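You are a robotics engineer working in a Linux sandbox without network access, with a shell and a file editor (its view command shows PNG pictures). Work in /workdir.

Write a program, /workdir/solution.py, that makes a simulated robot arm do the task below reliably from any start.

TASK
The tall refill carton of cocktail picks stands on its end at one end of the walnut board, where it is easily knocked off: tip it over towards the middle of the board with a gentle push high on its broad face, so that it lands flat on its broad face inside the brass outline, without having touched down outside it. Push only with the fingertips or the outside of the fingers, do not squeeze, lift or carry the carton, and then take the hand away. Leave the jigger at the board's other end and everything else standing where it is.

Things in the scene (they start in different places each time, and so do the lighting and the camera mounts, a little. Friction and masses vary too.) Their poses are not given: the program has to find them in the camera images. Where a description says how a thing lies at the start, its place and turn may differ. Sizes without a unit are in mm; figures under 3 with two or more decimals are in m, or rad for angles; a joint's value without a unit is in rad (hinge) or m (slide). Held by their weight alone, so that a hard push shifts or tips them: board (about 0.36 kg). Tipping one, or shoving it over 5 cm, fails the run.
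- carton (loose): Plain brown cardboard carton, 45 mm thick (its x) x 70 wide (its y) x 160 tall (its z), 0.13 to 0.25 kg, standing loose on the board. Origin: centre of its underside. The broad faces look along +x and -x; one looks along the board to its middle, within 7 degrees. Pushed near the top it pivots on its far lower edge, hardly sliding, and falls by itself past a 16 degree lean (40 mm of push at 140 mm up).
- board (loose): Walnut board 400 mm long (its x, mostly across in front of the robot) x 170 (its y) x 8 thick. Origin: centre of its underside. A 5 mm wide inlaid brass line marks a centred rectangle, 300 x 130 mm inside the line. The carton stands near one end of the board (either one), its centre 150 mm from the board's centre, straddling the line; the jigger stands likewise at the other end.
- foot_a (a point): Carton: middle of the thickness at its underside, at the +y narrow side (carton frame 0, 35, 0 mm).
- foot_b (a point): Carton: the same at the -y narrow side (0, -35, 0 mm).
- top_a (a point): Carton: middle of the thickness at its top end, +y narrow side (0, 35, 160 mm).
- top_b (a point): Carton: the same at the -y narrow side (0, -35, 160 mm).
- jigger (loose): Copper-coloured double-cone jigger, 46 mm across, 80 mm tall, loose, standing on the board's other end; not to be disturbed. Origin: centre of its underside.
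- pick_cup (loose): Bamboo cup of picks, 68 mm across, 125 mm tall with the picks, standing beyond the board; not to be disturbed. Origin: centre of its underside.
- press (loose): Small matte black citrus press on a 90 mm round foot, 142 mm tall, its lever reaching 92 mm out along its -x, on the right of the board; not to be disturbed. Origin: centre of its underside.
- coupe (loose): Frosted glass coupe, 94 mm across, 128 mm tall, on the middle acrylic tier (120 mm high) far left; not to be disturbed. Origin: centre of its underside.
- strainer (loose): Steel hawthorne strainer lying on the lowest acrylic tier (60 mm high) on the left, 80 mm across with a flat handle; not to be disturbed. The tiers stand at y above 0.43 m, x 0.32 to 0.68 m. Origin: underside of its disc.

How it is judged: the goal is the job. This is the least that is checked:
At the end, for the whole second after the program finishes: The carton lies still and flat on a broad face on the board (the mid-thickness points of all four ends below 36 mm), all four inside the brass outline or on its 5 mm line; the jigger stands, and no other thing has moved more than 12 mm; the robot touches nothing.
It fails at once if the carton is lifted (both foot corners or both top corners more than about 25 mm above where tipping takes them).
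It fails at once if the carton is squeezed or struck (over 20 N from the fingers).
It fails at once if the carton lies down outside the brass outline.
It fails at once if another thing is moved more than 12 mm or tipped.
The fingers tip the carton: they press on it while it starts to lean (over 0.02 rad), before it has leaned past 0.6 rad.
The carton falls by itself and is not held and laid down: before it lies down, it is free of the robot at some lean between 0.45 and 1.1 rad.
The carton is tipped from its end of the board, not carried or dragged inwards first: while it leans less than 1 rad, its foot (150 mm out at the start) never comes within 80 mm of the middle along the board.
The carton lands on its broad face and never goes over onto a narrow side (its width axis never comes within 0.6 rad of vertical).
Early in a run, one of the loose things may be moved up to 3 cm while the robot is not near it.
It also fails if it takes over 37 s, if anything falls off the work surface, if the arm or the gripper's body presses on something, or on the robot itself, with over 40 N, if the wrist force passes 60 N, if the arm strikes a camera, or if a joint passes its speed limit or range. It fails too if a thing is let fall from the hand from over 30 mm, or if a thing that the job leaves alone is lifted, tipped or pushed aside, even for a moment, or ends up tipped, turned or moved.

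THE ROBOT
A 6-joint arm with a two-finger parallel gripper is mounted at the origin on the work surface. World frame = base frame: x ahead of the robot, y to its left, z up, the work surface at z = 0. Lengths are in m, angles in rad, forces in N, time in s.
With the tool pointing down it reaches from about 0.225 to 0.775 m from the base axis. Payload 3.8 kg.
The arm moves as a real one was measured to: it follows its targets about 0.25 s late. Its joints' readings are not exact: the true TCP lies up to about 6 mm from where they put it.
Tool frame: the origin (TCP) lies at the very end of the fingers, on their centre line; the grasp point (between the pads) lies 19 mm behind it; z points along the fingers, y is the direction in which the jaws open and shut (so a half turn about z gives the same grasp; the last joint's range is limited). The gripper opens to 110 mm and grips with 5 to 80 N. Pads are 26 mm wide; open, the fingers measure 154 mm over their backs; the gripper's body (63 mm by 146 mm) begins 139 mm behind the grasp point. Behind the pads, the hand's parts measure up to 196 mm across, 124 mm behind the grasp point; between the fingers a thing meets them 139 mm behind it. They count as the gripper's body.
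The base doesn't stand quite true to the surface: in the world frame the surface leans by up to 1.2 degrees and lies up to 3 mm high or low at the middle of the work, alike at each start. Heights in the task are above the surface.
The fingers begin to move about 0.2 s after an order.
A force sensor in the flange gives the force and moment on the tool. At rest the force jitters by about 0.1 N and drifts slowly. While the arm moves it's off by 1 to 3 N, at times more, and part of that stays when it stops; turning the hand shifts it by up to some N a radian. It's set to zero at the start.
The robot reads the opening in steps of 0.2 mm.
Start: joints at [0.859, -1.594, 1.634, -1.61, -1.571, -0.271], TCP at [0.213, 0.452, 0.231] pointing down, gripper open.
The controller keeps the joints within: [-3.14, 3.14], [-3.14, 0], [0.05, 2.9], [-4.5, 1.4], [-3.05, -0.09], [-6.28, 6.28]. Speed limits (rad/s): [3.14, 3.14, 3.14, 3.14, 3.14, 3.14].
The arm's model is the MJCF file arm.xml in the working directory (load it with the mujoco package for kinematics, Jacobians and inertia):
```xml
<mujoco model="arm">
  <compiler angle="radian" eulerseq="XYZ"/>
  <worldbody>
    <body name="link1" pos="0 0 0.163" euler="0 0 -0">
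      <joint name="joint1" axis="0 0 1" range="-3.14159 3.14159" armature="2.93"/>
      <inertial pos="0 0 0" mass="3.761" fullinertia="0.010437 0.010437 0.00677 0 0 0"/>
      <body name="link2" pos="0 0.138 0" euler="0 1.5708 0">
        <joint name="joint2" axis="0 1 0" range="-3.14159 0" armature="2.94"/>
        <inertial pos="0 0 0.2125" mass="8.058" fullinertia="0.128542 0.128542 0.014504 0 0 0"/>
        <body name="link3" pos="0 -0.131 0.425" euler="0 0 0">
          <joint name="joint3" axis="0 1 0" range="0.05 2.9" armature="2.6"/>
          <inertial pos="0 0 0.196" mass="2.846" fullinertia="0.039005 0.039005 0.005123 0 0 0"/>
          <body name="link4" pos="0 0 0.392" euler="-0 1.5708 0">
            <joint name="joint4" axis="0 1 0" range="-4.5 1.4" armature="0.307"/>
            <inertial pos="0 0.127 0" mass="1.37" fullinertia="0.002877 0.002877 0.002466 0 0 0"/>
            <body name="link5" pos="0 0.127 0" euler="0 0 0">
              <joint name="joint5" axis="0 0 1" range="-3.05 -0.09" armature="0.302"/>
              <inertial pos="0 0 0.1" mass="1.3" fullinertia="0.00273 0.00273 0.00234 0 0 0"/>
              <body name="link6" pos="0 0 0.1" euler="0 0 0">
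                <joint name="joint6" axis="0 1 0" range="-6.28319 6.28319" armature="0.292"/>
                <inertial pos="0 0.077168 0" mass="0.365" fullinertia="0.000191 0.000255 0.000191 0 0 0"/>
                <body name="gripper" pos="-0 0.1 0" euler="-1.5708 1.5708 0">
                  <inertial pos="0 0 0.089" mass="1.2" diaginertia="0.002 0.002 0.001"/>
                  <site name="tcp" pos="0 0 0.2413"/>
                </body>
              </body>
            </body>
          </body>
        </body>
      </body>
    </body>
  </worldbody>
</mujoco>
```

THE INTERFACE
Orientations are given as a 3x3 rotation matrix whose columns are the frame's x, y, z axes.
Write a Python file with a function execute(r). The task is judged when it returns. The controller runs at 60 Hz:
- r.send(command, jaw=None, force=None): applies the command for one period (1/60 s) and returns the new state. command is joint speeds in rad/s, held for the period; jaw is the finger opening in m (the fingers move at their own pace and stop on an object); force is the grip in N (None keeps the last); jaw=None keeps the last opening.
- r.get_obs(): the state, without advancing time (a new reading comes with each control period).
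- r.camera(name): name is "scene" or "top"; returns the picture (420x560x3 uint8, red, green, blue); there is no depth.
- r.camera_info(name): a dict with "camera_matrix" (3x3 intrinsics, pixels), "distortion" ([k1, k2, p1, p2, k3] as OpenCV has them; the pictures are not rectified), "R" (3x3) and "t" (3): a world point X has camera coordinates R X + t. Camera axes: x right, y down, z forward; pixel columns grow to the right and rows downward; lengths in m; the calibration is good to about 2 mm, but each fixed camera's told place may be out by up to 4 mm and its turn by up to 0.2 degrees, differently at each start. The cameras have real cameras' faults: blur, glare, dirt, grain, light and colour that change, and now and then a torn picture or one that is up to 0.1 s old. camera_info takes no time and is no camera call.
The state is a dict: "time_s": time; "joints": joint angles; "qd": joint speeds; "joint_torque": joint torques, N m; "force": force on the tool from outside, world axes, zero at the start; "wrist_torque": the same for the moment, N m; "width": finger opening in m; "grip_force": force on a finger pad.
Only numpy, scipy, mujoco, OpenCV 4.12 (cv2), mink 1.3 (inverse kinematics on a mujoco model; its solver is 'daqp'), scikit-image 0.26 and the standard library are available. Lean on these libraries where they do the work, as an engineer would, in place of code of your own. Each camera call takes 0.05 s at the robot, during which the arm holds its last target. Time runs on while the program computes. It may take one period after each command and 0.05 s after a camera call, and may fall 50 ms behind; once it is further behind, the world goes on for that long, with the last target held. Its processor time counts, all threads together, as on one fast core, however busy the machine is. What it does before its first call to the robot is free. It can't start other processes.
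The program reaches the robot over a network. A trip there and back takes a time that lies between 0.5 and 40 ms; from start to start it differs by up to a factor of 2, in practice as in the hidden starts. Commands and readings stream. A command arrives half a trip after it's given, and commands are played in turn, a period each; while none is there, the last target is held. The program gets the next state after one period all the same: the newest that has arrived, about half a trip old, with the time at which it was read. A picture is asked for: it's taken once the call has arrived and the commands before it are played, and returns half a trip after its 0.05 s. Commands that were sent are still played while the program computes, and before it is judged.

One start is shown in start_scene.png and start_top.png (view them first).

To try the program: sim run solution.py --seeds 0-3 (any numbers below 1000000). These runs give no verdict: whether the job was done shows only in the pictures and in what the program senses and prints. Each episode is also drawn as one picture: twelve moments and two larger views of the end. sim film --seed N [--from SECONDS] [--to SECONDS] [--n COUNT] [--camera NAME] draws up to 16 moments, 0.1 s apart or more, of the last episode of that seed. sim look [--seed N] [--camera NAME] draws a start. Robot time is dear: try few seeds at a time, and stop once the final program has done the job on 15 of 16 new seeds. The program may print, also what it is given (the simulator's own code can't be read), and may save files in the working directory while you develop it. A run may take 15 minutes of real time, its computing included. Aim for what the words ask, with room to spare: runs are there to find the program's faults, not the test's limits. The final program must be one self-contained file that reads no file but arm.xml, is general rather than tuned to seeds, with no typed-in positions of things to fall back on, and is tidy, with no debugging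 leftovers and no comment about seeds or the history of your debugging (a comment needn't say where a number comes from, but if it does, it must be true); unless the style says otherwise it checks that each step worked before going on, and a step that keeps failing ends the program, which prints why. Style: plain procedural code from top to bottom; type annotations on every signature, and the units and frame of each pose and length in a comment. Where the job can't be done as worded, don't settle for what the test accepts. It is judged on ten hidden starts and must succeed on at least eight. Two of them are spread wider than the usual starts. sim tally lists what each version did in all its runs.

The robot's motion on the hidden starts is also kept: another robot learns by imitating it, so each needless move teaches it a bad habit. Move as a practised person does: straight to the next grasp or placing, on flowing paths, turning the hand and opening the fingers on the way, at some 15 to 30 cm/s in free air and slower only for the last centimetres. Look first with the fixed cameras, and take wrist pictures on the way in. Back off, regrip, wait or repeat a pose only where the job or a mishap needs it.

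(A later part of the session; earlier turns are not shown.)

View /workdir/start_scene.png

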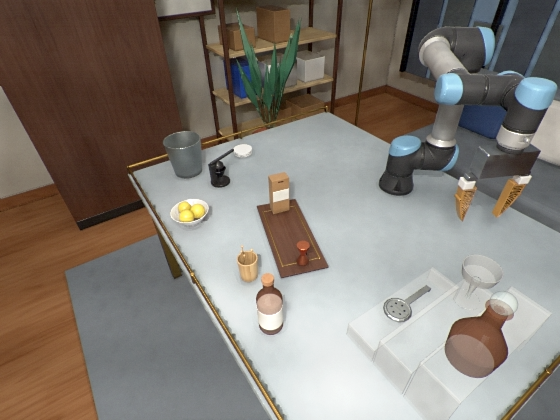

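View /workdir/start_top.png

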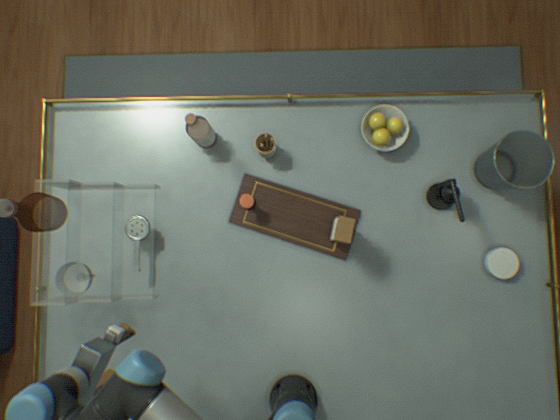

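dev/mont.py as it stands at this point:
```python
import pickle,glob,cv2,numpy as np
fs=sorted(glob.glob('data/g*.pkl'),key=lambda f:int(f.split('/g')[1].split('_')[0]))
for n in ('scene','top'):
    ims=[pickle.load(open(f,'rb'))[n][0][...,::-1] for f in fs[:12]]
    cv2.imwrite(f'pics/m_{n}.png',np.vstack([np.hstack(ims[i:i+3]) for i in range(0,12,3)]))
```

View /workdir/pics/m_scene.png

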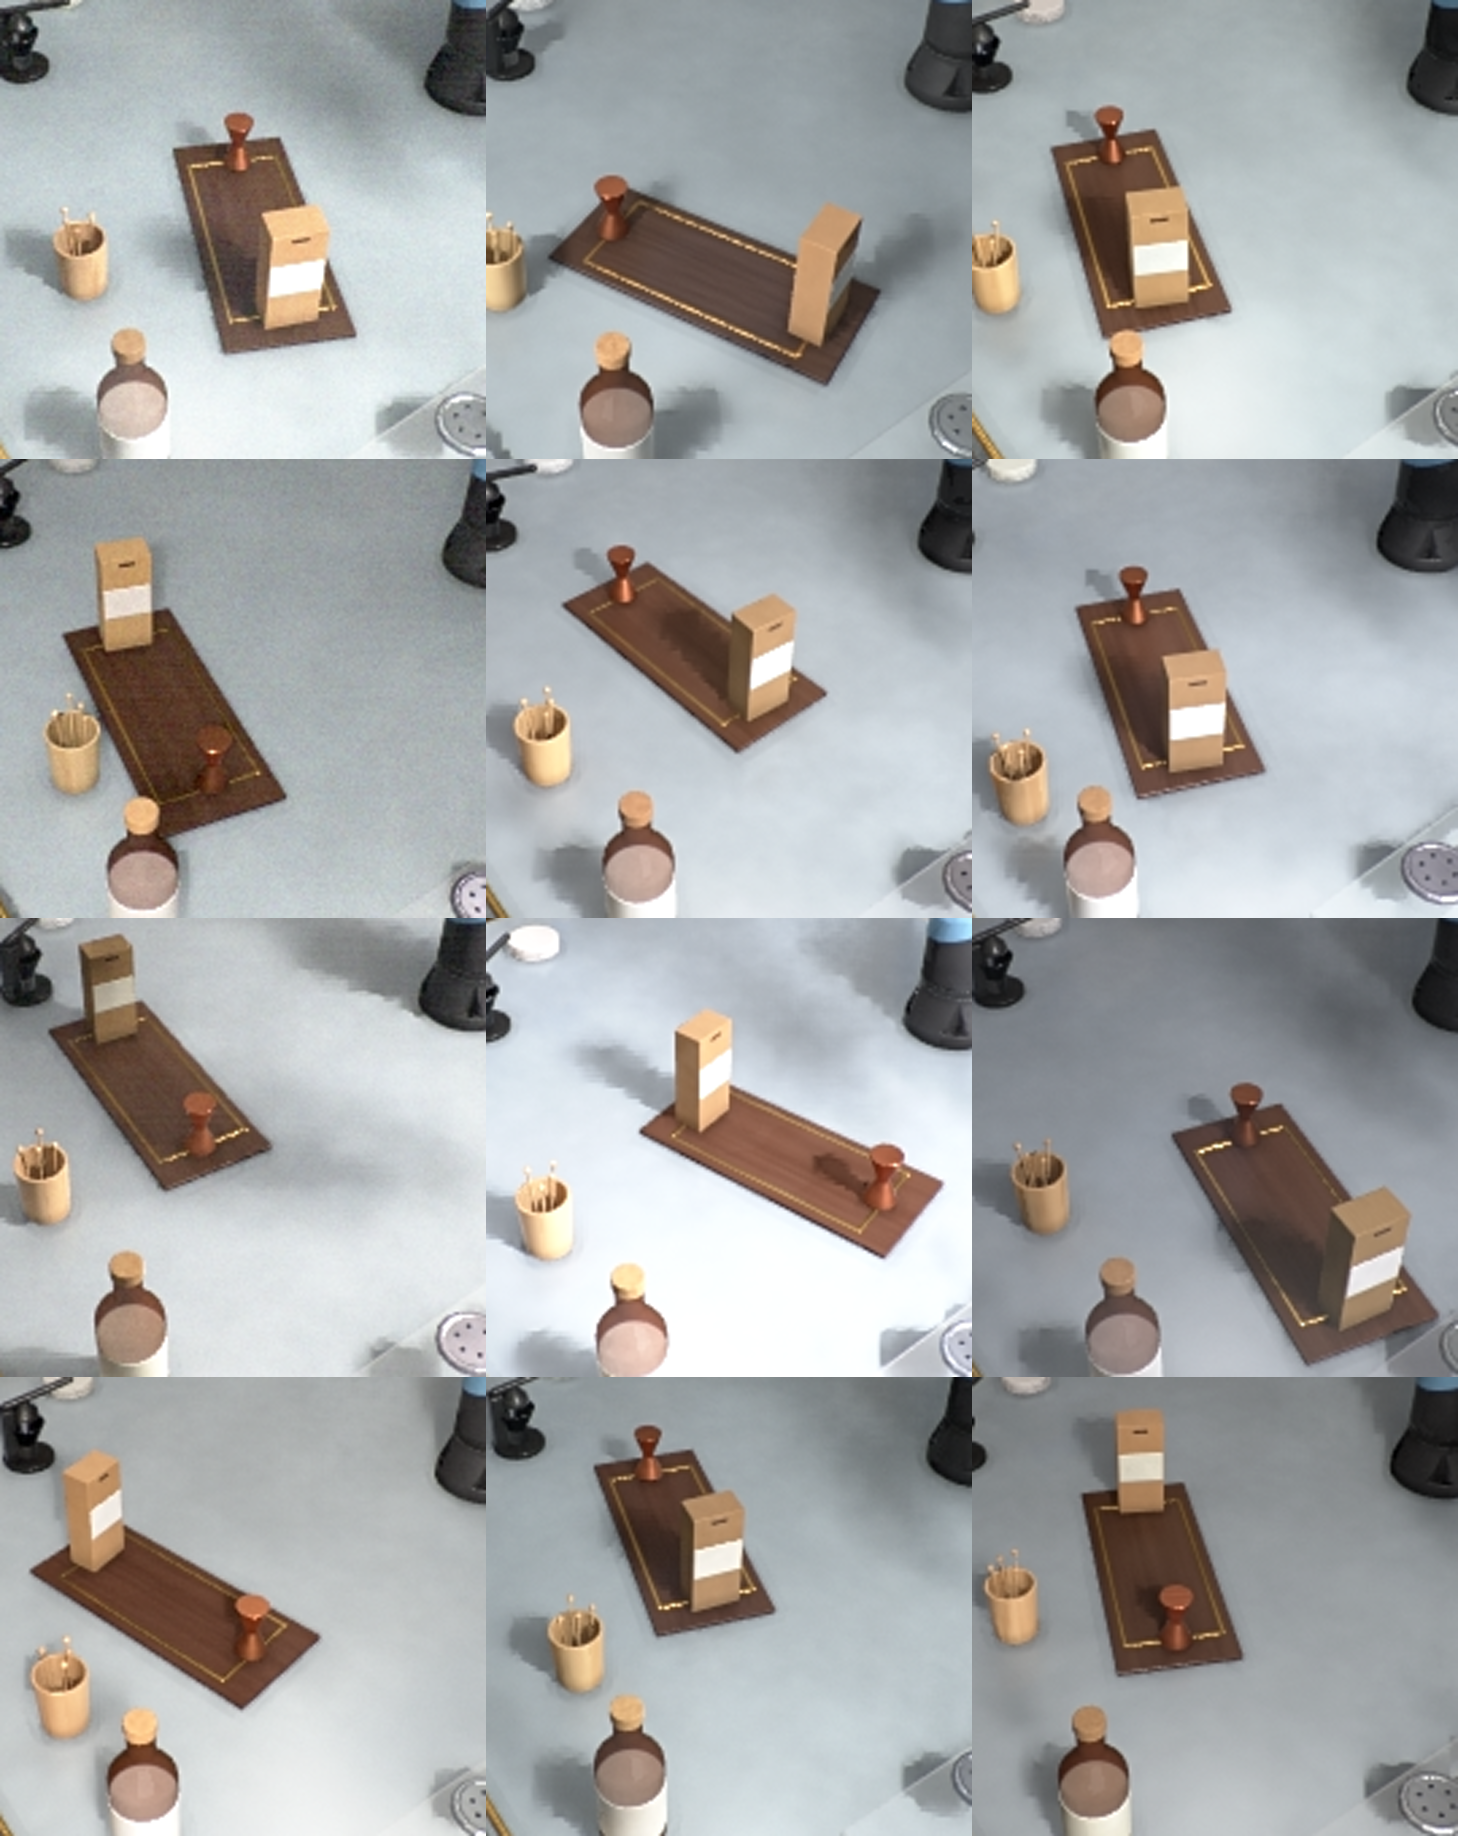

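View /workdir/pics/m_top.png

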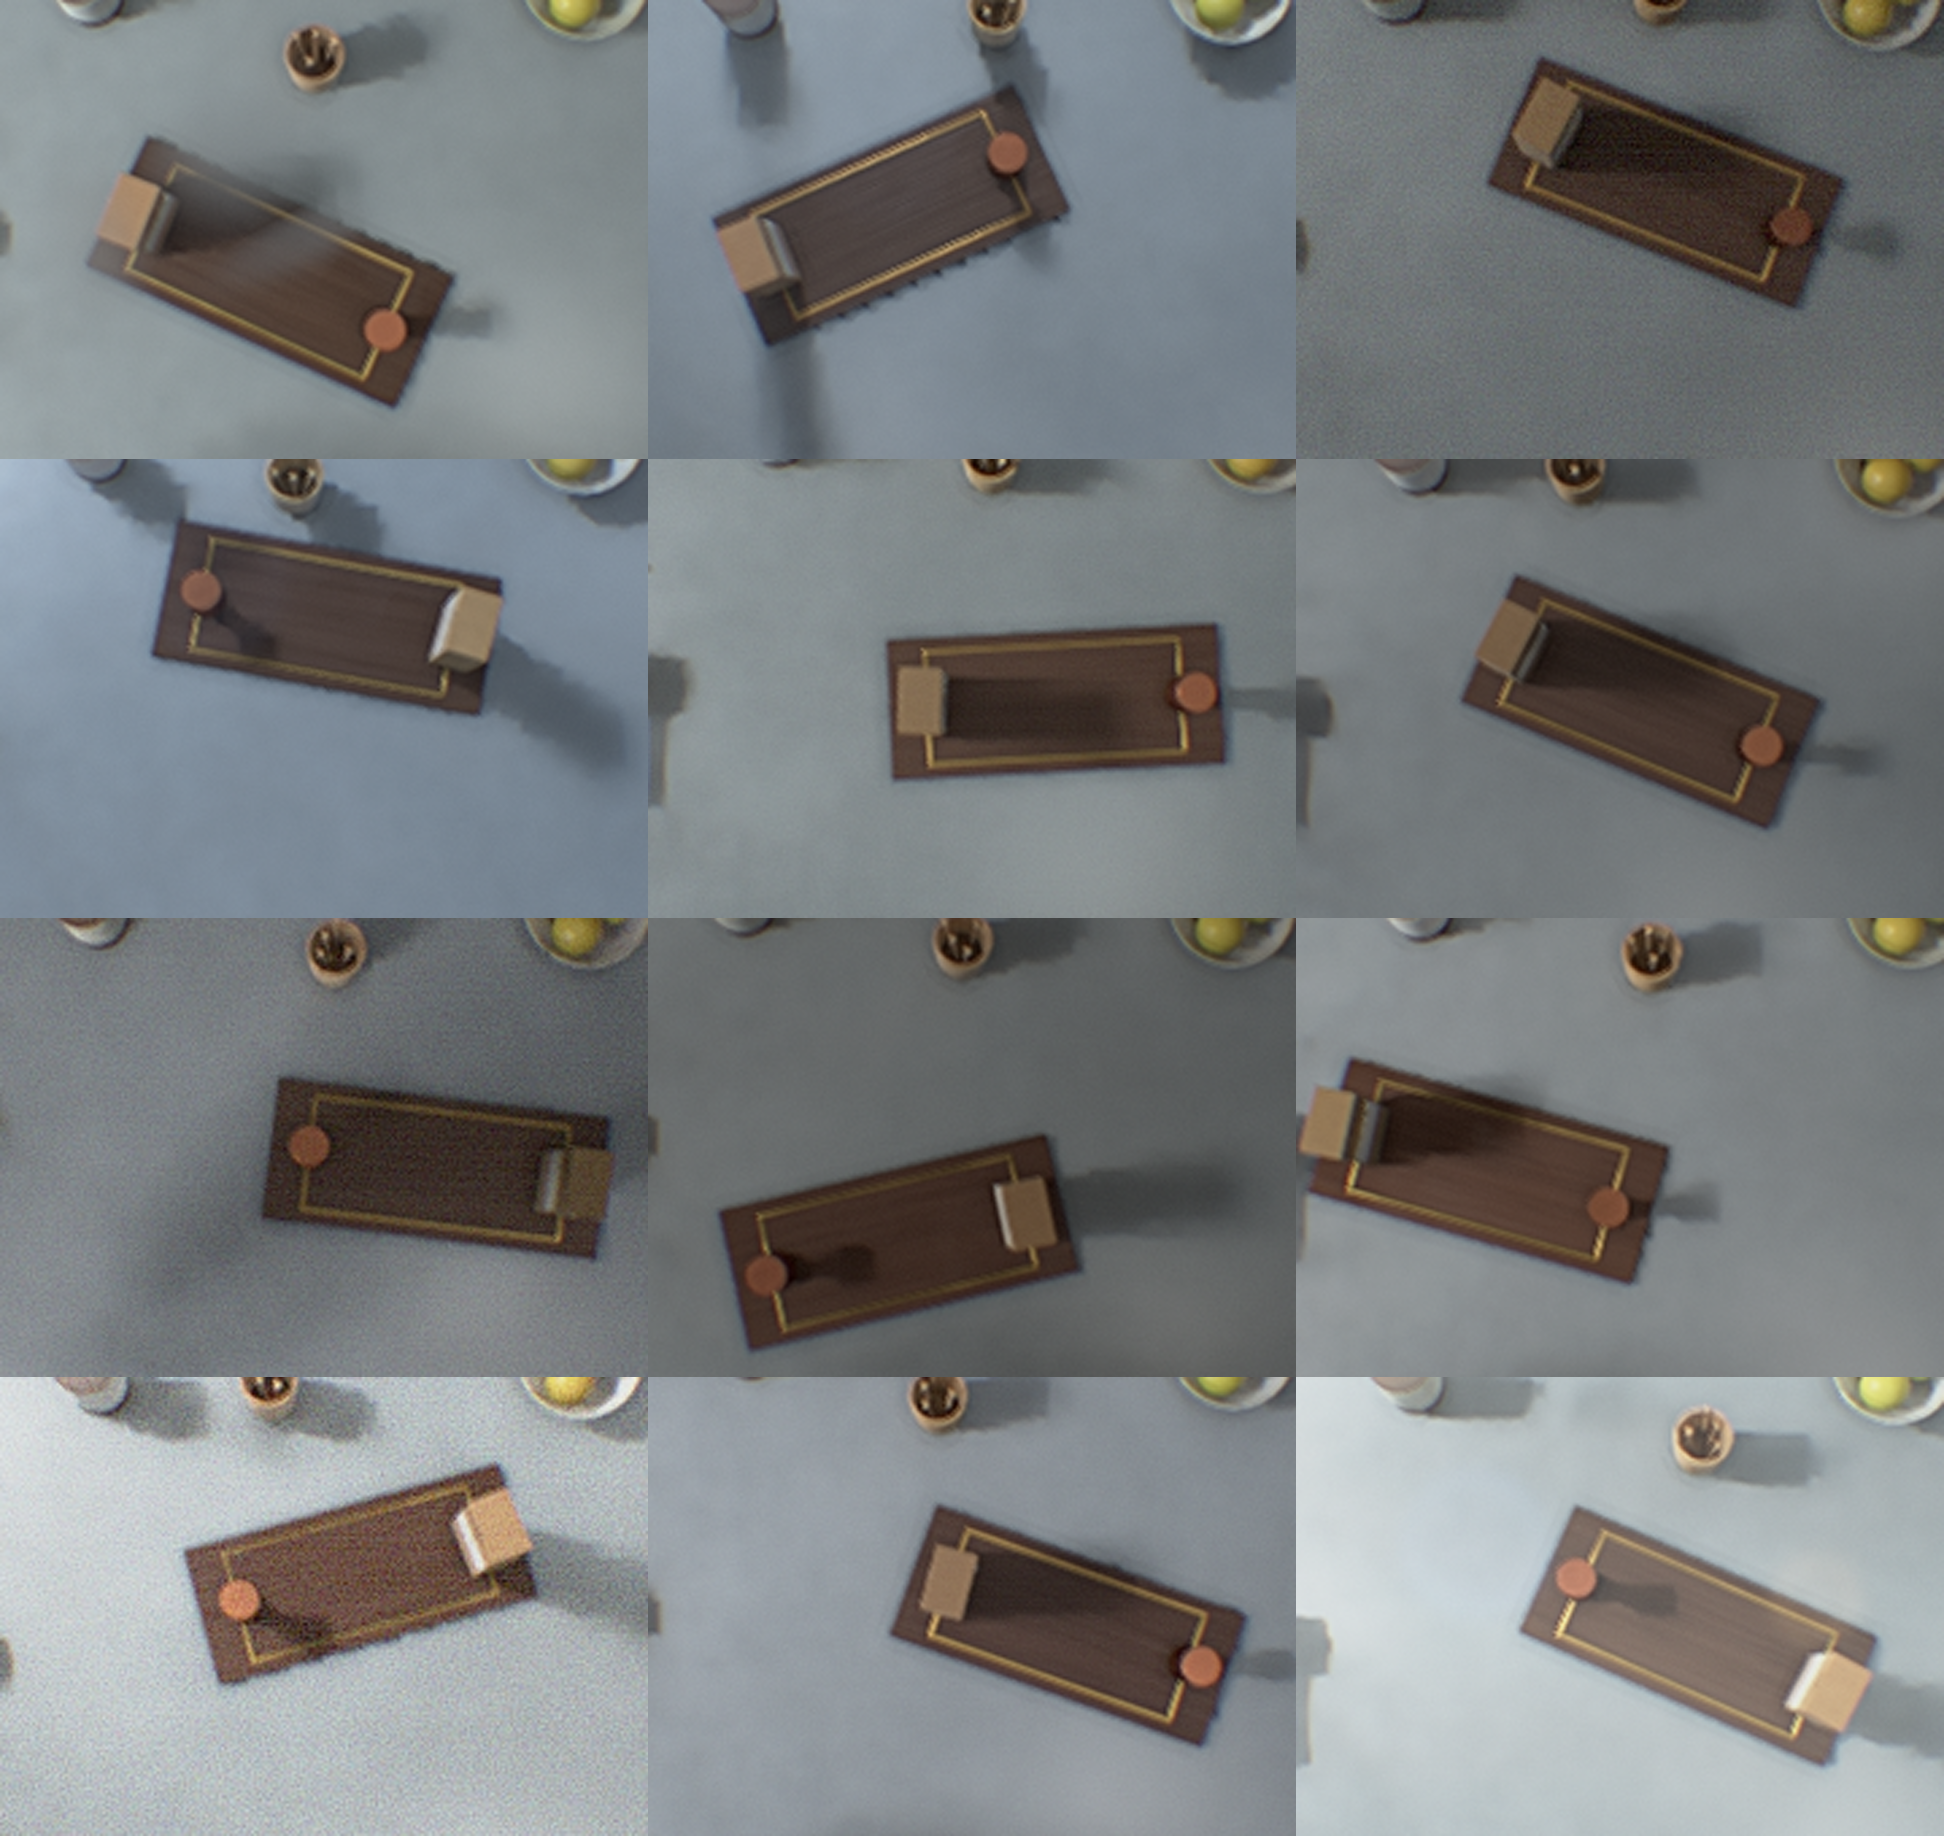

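```bash
cd /workdir; mkdir -p still; cat > dev/still.py <<'E'
import numpy as np, pickle, time, os
def execute(r):
    d={n+'_info':r.camera_info(n) for n in ('scene','top')}
    d['top']=[];d['scene']=[];d['t']=[]
    while r.get_obs()['time_s']<6:
        d['t'].append(r.get_obs()['time_s'])
        for n in ('top','scene'): d[n].append(r.camera(n))
        for _ in range(20): r.send(np.zeros(6))
    k='%d'%(time.time()*1000%1e8)
    pickle.dump(d,open('/workdir/still/s%s.pkl'%k,'wb')); print(k)
E
sim run dev/still.py --seeds 12-19 | grep -v peaks; cat > dev/diff.py <<'E'
import pickle,glob,cv2,numpy as np
rows=[]
for f in sorted(glob.glob('still/*.pkl')):
    d=pickle.load(open(f,'rb'))
    g=[cv2.GaussianBlur(np.log(i.astype(np.float32)+10).mean(2),(0,0),1.5) for i in d['top']]
    g=[a-cv2.GaussianBlur(a,(0,0),12) for a in g]
    print(f,[(round(t,1),int((abs(a-b)>.15).sum())) for t,a,b in zip(d['t'][1:],g[1:],g)])
    rows.append(np.dstack([g[0],g[-1],g[-1]])*200+128)
while len(rows)%3: rows.append(rows[0]*0)
cv2.imwrite('pics/diff.png',np.vstack([np.hstack(rows[i:i+3]) for i in range(0,len(rows),3)]).clip(0,255))
E
python dev/diff.py
```

View /workdir/pics/diff.png

```text
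seed 12: ran (7.78 s)
  printed:
    12914660
seed 13: ran (7.52 s)
  printed:
    12915322
seed 14: ran (7.33 s)
  printed:
    12914299
seed 15: ran (7.5 s)
  printed:
    12914473
seed 16: ran (7.76 s)
  printed:
    12928355
seed 17: ran (7.74 s)
  printed:
    12928903
seed 18: ran (7.56 s)
  printed:
    12929005
seed 19: ran (7.62 s)
  printed:
    12929522
seed 12 drawn, picture: /workdir/pics/film_20_12.png
seed 13 drawn, picture: /workdir/pics/film_20_13.png
seed 14 drawn, picture: /workdir/pics/film_20_14.png
seed 15 drawn, picture: /workdir/pics/film_20_15.png
seed 16 drawn, picture: /workdir/pics/film_20_16.png
seed 17 drawn, picture: /workdir/pics/film_20_17.png
seed 18 drawn, picture: /workdir/pics/film_20_18.png
seed 19 drawn, picture: /workdir/pics/film_20_19.png
8 run
still/s12914299.pkl [(0.5, 0), (1.0, 0), (1.5, 0), (2.0, 0), (2.5, 0), (3.0, 0), (3.5, 0), (4.0, 0), (4.5, 0), (5.0, 0), (5.5, 0)]
still/s12914473.pkl [(0.5, 0), (1.0, 0), (1.5, 0), (2.0, 0), (2.5, 0), (3.1, 0), (3.6, 0), (4.1, 0), (4.6, 0), (5.1, 0), (5.6, 0)]
still/s12914660.pkl [(0.5, 0), (1.0, 0), (1.5, 4), (2.0, 0), (2.5, 0), (3.0, 0), (3.5, 0), (4.0, 0), (4.5, 1), (5.0, 0), (5.5, 0), (6.0, 0)]
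still/s12915322.pkl [(0.5, 58), (1.0, 45), (1.5, 42), (2.0, 12), (2.6, 29), (3.1, 42), (3.6, 27), (4.1, 21), (4.6, 36), (5.1, 36), (5.7, 38)]
still/s12928355.pkl [(0.5, 165), (1.0, 131), (1.5, 134), (2.0, 129), (2.5, 188), (3.0, 191), (3.5, 149), (4.0, 174), (4.4, 239), (4.9, 185), (5.4, 87), (5.9, 91)]
still/s12928903.pkl [(0.5, 0), (1.0, 0), (1.5, 0), (2.0, 0), (2.5, 0), (3.0, 0), (3.5, 0), (4.0, 0), (4.5, 0), (4.9, 0), (5.4, 0), (5.9, 0)]
still/s12929005.pkl [(0.5, 0), (0.9, 0), (1.4, 0), (1.9, 0), (2.4, 0), (2.9, 0), (3.4, 0), (3.9, 0), (4.3, 0), (4.8, 0), (5.3, 0), (5.8, 0)]
still/s12929522.pkl [(0.5, 0), (1.0, 0), (1.4, 0), (1.9, 0), (2.4, 0), (2.9, 0), (3.4, 0), (3.9, 0), (4.4, 0), (4.8, 0), (5.3, 0), (5.8, 0)]
[ WARN:0@0.838] global loadsave.cpp:1063 imwrite_ Unsupported depth image for selected encoder is fallbacked to CV_8U.
```

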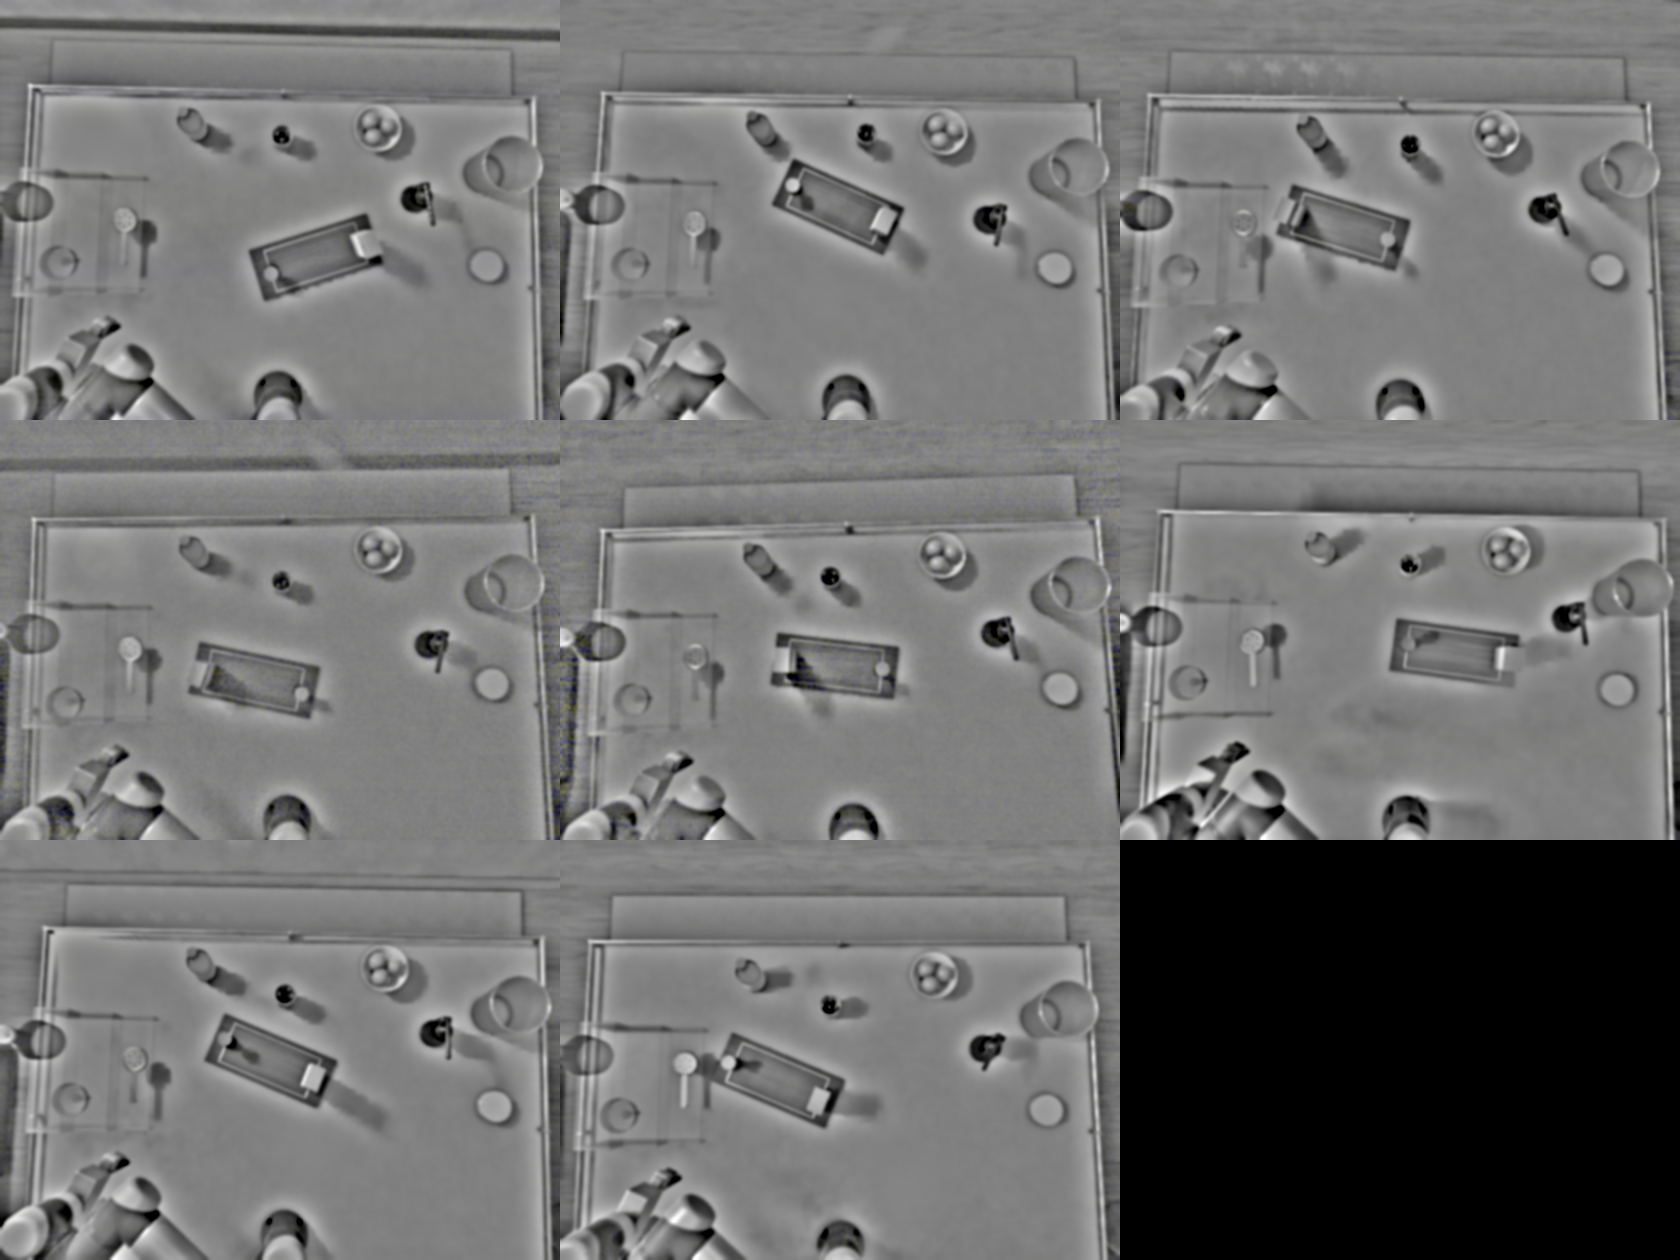

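```bash
cd /workdir; cat > solution.py <<'E'
"""Tip the standing carton over onto the middle of the walnut board.

Lengths are in m, angles in rad, times in s, forces in N. World frame = robot base frame.
A planar pose is an array (x, y, yaw). Inside this program the board frame has its origin
in the middle of the board's upper face and +x pointing away from the carton's end; the
carton frame has its origin in the middle of its underside and +x the way it is to fall.
"""
import itertools
from typing import Any

import cv2
import mink
import mujoco
import numpy as np
from scipy.interpolate import BSpline
from scipy.spatial.transform import Rotation

# The things, m.
BOARD_SIZE = np.array([0.400, 0.170])           # board frame x, y
BOARD_TOP = 0.008                               # world z of the board's upper face
OUTLINE_SIZE = np.array([0.300, 0.130])         # board frame x, y, inside the brass line
CARTON_SIZE = np.array([0.045, 0.070, 0.160])   # carton frame x, y, z, standing
CARTON_OUT = 0.150                              # board's middle to the standing carton's

# Seeing.
CAMERAS = ("top", "scene")
MAP_ORIGIN = np.array([0.15, -0.65])            # world x, y of the overhead map's corner, m
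MAP_SIZE = np.array([0.75, 1.30])               # world x, y extent of that map, m
MAP_CELL = 0.005                                # m per map cell
EDGE_STEP = 0.008                               # m between samples along a model edge
EDGE_CONTRAST = 0.05                            # colour gradient that counts as half an edge
MIN_BOARD_SCORE = 0.45                          # edge scores run from 0 to 1
MIN_CARTON_SCORE = 0.35

View = dict[str, np.ndarray]


def rot2(yaw: float) -> np.ndarray:
    """2x2 matrix of a turn by yaw (rad) about the vertical."""
    return np.array([[np.cos(yaw), -np.sin(yaw)], [np.sin(yaw), np.cos(yaw)]])


def compose(outer: np.ndarray, inner: np.ndarray) -> np.ndarray:
    """Planar pose(s) `inner`, given in the frame `outer`, in the frame that `outer` is given in."""
    xy = inner[..., :2] @ rot2(outer[2]).T + outer[:2]
    return np.concatenate([xy, inner[..., 2:] + outer[2]], axis=-1)


def take_view(r: Any, name: str) -> View:
    """One undistorted picture with its projection (world m to pixels) and its edge field."""
    info = r.camera_info(name)
    matrix, turn, shift = (np.asarray(info[key]) for key in ("camera_matrix", "R", "t"))
    picture = r.camera(name)
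    if np.any(info["distortion"]):
        picture = cv2.undistort(picture, matrix, np.asarray(info["distortion"]))
    return {"picture": picture, "eye": -turn.T @ shift,
            "projection": matrix @ np.column_stack([turn, shift])}


def project(view: View, points: np.ndarray) -> np.ndarray:
    """Pixel columns and rows of world points (..., 3), m."""
    rays = points @ view["projection"][:, :3].T + view["projection"][:, 3]
    return (rays[..., :2] / rays[..., 2:]).astype(np.float32)


def add_edge_field(view: View) -> None:
    """Store the colour structure tensor (xx, xy, yy per pixel), which exposure barely changes."""
    smooth = cv2.GaussianBlur(view["picture"].astype(np.float32), (0, 0), 0.8)
    level = cv2.log(smooth + 25.0)
    gx = cv2.Sobel(level, cv2.CV_32F, 1, 0, scale=1 / 8)
    gy = cv2.Sobel(level, cv2.CV_32F, 0, 1, scale=1 / 8)
    mean = np.full((1, 3), 1 / 3)
    view["edges"] = cv2.merge([cv2.transform(a * b, mean) for a, b in ((gx, gx), (gx, gy), (gy, gy))])


def box_edges(size: np.ndarray, eye: np.ndarray) -> list[np.ndarray]:
    """Edges (2, 3) of a box standing on its frame's origin that show from `eye`; box frame, m."""
    low, high = size * [-0.5, -0.5, 0.0], size * [0.5, 0.5, 1.0]
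    edges = []
    for along, side_a, side_b in itertools.product(range(3), (0, 1), (0, 1)):
        a, b = (along + 1) % 3, (along + 2) % 3
        edge = np.array([low, high])
        edge[:, a], edge[:, b] = (low, high)[side_a][a], (low, high)[side_b][b]
        faces_eye = [eye[k] > high[k] if side else eye[k] < low[k] for k, side in ((a, side_a), (b, side_b))]
        if any(faces_eye) and edge[0].tolist() != edge[1].tolist():
            edges.append(edge)
    return edges


def edge_scores(view: View, size: np.ndarray, poses: np.ndarray) -> np.ndarray:
    """How well (0 to 1) a box at the height of the board's face fits the picture, for each of
    the neighbouring world planar poses (n, 3)."""
    middle = poses.mean(axis=0)
    eye = np.append(rot2(-middle[2]) @ (view["eye"][:2] - middle[:2]), view["eye"][2] - BOARD_TOP)
    points, tangents = [], []
    for start, end in box_edges(size, eye):
        count = int(np.linalg.norm(end - start) / EDGE_STEP)
        points.append(start + (end - start) * ((np.arange(count) + 0.5) / count)[:, None])
        ends = np.array([start, end]) + [0.0, 0.0, BOARD_TOP]
        ends[:, :2] = ends[:, :2] @ rot2(middle[2]).T + middle[:2]
        tangents.append(np.repeat(np.diff(project(view, ends), axis=0) / count, count, axis=0))
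    points, tangents = np.vstack(points), np.vstack(tangents)
    pixel_lengths = np.linalg.norm(tangents, axis=1) + 1e-6
    tx, ty = tangents.T / pixel_lengths

    cos, sin = np.cos(poses[:, 2:]), np.sin(poses[:, 2:])
    world = np.empty((len(poses), len(points), 3))
    world[..., 0] = poses[:, :1] + cos * points[:, 0] - sin * points[:, 1]
    world[..., 1] = poses[:, 1:2] + sin * points[:, 0] + cos * points[:, 1]
    world[..., 2] = points[:, 2] + BOARD_TOP
    xx, xy, yy = cv2.split(cv2.remap(view["edges"], project(view, world), None, cv2.INTER_LINEAR))
    across_minus_along = (xx - yy) * (ty * ty - tx * tx) - 4 * xy * tx * ty
    strength = np.sqrt(np.maximum(across_minus_along, 0.0))
    return (strength / (strength + EDGE_CONTRAST)) @ (pixel_lengths / pixel_lengths.sum())


def fit_box(views: list[View], frames: list[np.ndarray], size: np.ndarray, guess: np.ndarray,
            reach: float, turn: float) -> tuple[np.ndarray, float]:
    """Best planar pose of a box, and its score, within `reach` (m) and `turn` (rad) of `guess`.
    Poses are in a frame whose world pose, as each view sees it, is given in `frames`."""
    step = np.array([0.004, 0.004, 0.006 / max(size[:2]) ])
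    counts = np.ceil(np.array([reach, reach, turn]) / step)
    pose, score = guess, 0.0
    for _ in range(3):
        grid = np.meshgrid(*(np.arange(-n, n + 1) for n in counts))
        poses = pose + np.stack(grid, axis=-1).reshape(-1, 3) * step
        scores = np.mean([edge_scores(v, size, compose(f, poses)) for v, f in zip(views, frames)], axis=0)
        pose, score = poses[scores.argmax()], float(scores.max())
        step, counts = step / 2, (2, 2, 2)
    return pose, score


def spot_board(view: View) -> np.ndarray:
    """Rough world planar pose of the board: the best board-sized brown patch on the grey table."""
    cells = np.round(MAP_SIZE / MAP_CELL).astype(int)
    to_world = np.array([[MAP_CELL, 0, MAP_ORIGIN[0]], [0, MAP_CELL, MAP_ORIGIN[1]], [0, 0, BOARD_TOP], [0, 0, 1]])
    overhead = cv2.warpPerspective(view["picture"], view["projection"] @ to_world, tuple(cells),
                                   flags=cv2.INTER_LINEAR | cv2.WARP_INVERSE_MAP)
    level = np.log(cv2.GaussianBlur(overhead.astype(np.float32), (0, 0), 1.0) + 10.0)
    warmth = level[..., 0] - level[..., 2]
    brown = np.clip((warmth - np.median(warmth)) / 0.25, 0.0, 1.0)

    half = int(0.6 * BOARD_SIZE[0] / MAP_CELL)
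    offsets = np.stack(np.meshgrid(*[np.arange(-half, half + 1) * MAP_CELL] * 2), axis=-1)
    best, pose = -np.inf, np.zeros(3)
    for yaw in np.pi / 2 + np.radians(np.arange(-60, 61, 5)):
        outside = (np.abs(offsets @ rot2(yaw)) - BOARD_SIZE / 2).max(axis=-1)
        patch, rim = outside <= 0, (outside > 0) & (outside < 0.025)
        match = cv2.filter2D(brown, -1, (patch / patch.sum() - rim / rim.sum()).astype(np.float32))
        _, peak, _, cell = cv2.minMaxLoc(match)
        if peak > best:
            best, pose = peak, np.append(MAP_ORIGIN + np.array(cell) * MAP_CELL, yaw)
    return pose
E
cat > dev/data.py <<'E'
import pickle,glob,numpy as np,sys
sys.path.insert(0,'/workdir')
class Fake:
    def __init__(s,d,k=0): s.d=d;s.k=k
    def camera_info(s,n): return s.d[n+'_info']
    def camera(s,n): return s.d[n][s.k]
def load():
    fs=sorted(glob.glob('data/g*.pkl'),key=lambda f:int(f.split('/g')[1].split('_')[0]))+sorted(glob.glob('still/*.pkl'))
    return [pickle.load(open(f,'rb')) for f in fs]
E
cat > dev/t1.py <<'E'
from data import *
import solution as S, cv2, time
cv2.setNumThreads(1)
np.set_printoptions(precision=3,suppress=True)
def draw(v,size,pose,im,sc,o,col):
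    eye=np.append(S.rot2(-pose[2])@(v['eye'][:2]-pose[:2]),v['eye'][2])
    for e in S.box_edges(size,eye):
        e=e+[0,0,.008]; e[:,:2]=e[:,:2]@S.rot2(pose[2]).T+pose[:2]
        p=((S.project(v,e)-o+.5)*sc-.5).round().astype(int); cv2.line(im,tuple(p[0]),tuple(p[1]),col,1)
tiles=[]
for i,d in enumerate(load()):
    r=Fake(d); t0=time.process_time()
    vs=[S.take_view(r,n) for n in S.CAMERAS]
    for v in vs: S.add_edge_field(v)
    t1=time.process_time()
    b0=S.spot_board(vs[0]); t2=time.process_time()
    bs=np.append(S.BOARD_SIZE,0)
    fb=[S.fit_box([v],[np.zeros(3)],bs,b0,.016,.06) for v in vs]; t3=time.process_time()
    res=[]
    for flip in (0,np.pi):
        fr=[f[0]+[0,0,flip] for f in fb]
        res.append(S.fit_box(vs,fr,S.CARTON_SIZE,np.array([-.15,0,0]),.036,.15)+(fr,))
    t4=time.process_time()
    res.sort(key=lambda a:-a[1]); c,s,fr=res[0]
    ind=[S.fit_box([v],[f],S.CARTON_SIZE,c,.004,.05) for v,f in zip(vs,fr)]
    print(i,fb[0][0],'%.2f %.2f'%(fb[0][1],fb[1][1]),fb[1][0]-fb[0][0],'carton',c,'%.2f vs %.2f'%(s,res[1][1]),ind[0][0]-ind[1][0],np.diff([t0,t1,t2,t3,t4]))
    row=[]
    for v,f in zip(vs,fr):
        cw=S.compose(f,c); o=S.project(v,np.array([*cw[:2],.07])).round().astype(int)-40
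        im=cv2.resize(v['picture'][o[1]:o[1]+80,o[0]:o[0]+80,::-1],None,fx=3,fy=3,interpolation=cv2.INTER_CUBIC)
        draw(v,bs,f,im,3,o,(255,255,0)); draw(v,S.CARTON_SIZE,cw,im,3,o,(0,255,0)); row.append(im)
    tiles.append(np.hstack(row))
cv2.imwrite('pics/fit.png',np.vstack([np.hstack(tiles[i:i+4]) for i in range(0,20,4)]))
E
OMP_NUM_THREADS=1 python dev/t1.py
```

View /workdir/pics/fit.png

```text
0 [0.516 0.07  1.134] 0.67 0.76 [-0.009  0.002 -0.007] carton [-0.15  -0.007  0.021] 0.60 vs 0.32 [-0.003 -0.001  0.064] [0.025 0.067 0.017 0.037]
1 [0.579 0.115 1.977] 0.71 0.75 [ 0.012  0.002 -0.004] carton [-0.15   0.009  0.021] 0.60 vs 0.27 [-0.001  0.006 -0.021] [0.009 0.064 0.016 0.033]
2 [ 0.622 -0.052  1.203] 0.76 0.80 [-0.001  0.012 -0.008] carton [-0.15  -0.003 -0.086] 0.65 vs 0.29 [-0.005  0.003  0.107] [0.009 0.065 0.017 0.035]
3 [0.636 0.002 1.378] 0.76 0.75 [ 0.004  0.001 -0.008] carton [-0.152 -0.001 -0.086] 0.63 vs 0.28 [ 0.007 -0.001  0.064] [0.009 0.064 0.016 0.033]
4 [ 0.526 -0.068  1.643] 0.77 0.76 [ 0.003  0.008 -0.011] carton [-0.154  0.004 -0.064] 0.63 vs 0.28 [-0.005  0.002 -0.021] [0.009 0.063 0.015 0.029]
5 [0.552 0.001 1.192] 0.74 0.77 [0.004 0.006 0.   ] carton [-0.156 -0.002 -0.193] 0.60 vs 0.29 [-0.006  0.001  0.064] [0.01  0.065 0.016 0.032]
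6 [ 0.541 -0.133  1.461] 0.73 0.79 [ 0.007  0.007 -0.019] carton [-0.144  0.003 -0.064] 0.54 vs 0.30 [0.008 0.    0.021] [0.009 0.062 0.015 0.031]
7 [0.444 0.079 1.829] 0.76 0.76 [ 0.007  0.007 -0.011] carton [-0.144 -0.001 -0.021] 0.65 vs 0.26 [ 0.007 -0.008  0.021] [0.009 0.062 0.015 0.032]
8 [0.529 0.184 1.32 ] 0.71 0.68 [ 0.002  0.01  -0.004] carton [-0.152 -0.003  0.064] 0.52 vs 0.32 [-0.003 -0.002 -0.021] [0.009 0.065 0.016 0.027]
9 [ 0.606 -0.034  1.818] 0.76 0.79 [-0.002  0.009 -0.004] carton [-0.145  0.003  0.107] 0.58 vs 0.30 [ 0.004 -0.004  0.021] [0.009 0.06  0.017 0.033]
10 [ 0.515 -0.117  1.252] 0.78 0.76 [ 0.003  0.01  -0.008] carton [-0.149 -0.007  0.086] 0.62 vs 0.32 [-0.006 -0.001  0.   ] [0.009 0.062 0.015 0.029]
11 [ 0.524 -0.067  1.149] 0.70 0.77 [ 0.007  0.006 -0.008] carton [-0.152  0.006 -0.086] 0.58 vs 0.31 [ 0.007 -0.001  0.043] [0.008 0.06  0.016 0.033]
12 [ 0.435 -0.112  1.897] 0.71 0.77 [ 0.008  0.008 -0.011] carton [-0.147  0.     0.043] 0.53 vs 0.28 [ 0.001 -0.002  0.   ] [0.009 0.065 0.017 0.034]
13 [0.608 0.038 1.164] 0.78 0.75 [ 0.004  0.006 -0.008] carton [-0.147 -0.004 -0.021] 0.62 vs 0.29 [ 0.006 -0.001  0.021] [0.009 0.062 0.016 0.033]
14 [0.551 0.188 1.279] 0.69 0.70 [ 0.006  0.005 -0.004] carton [-0.155 -0.005 -0.107] 0.56 vs 0.32 [-0.002  0.001  0.   ] [0.009 0.064 0.016 0.028]
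15 [0.442 0.102 1.354] 0.68 0.76 [ 0.     0.005 -0.007] carton [-0.155 -0.007 -0.171] 0.54 vs 0.27 [-0.006  0.002  0.043] [0.009 0.063 0.015 0.032]
16 [0.504 0.045 1.434] 0.74 0.70 [ 0.009  0.016 -0.011] carton [-0.147 -0.003  0.086] 0.59 vs 0.23 [-0.005  0.002  0.021] [0.009 0.06  0.015 0.033]
17 [ 0.523 -0.141  1.454] 0.66 0.76 [ 0.011  0.    -0.011] carton [-0.154 -0.001  0.021] 0.53 vs 0.35 [ 0.006 -0.003  0.064] [0.01  0.063 0.015 0.033]
18 [0.55  0.059 1.199] 0.76 0.80 [ 0.005  0.011 -0.011] carton [-0.143  0.002  0.   ] 0.65 vs 0.30 [0.008 0.    0.043] [0.009 0.063 0.015 0.034]
19 [0.518 0.203 1.176] 0.72 0.77 [ 0.     0.006 -0.008] carton [-0.15   0.005  0.021] 0.63 vs 0.35 [0.009 0.002 0.   ] [0.01  0.065 0.015 0.034]
```

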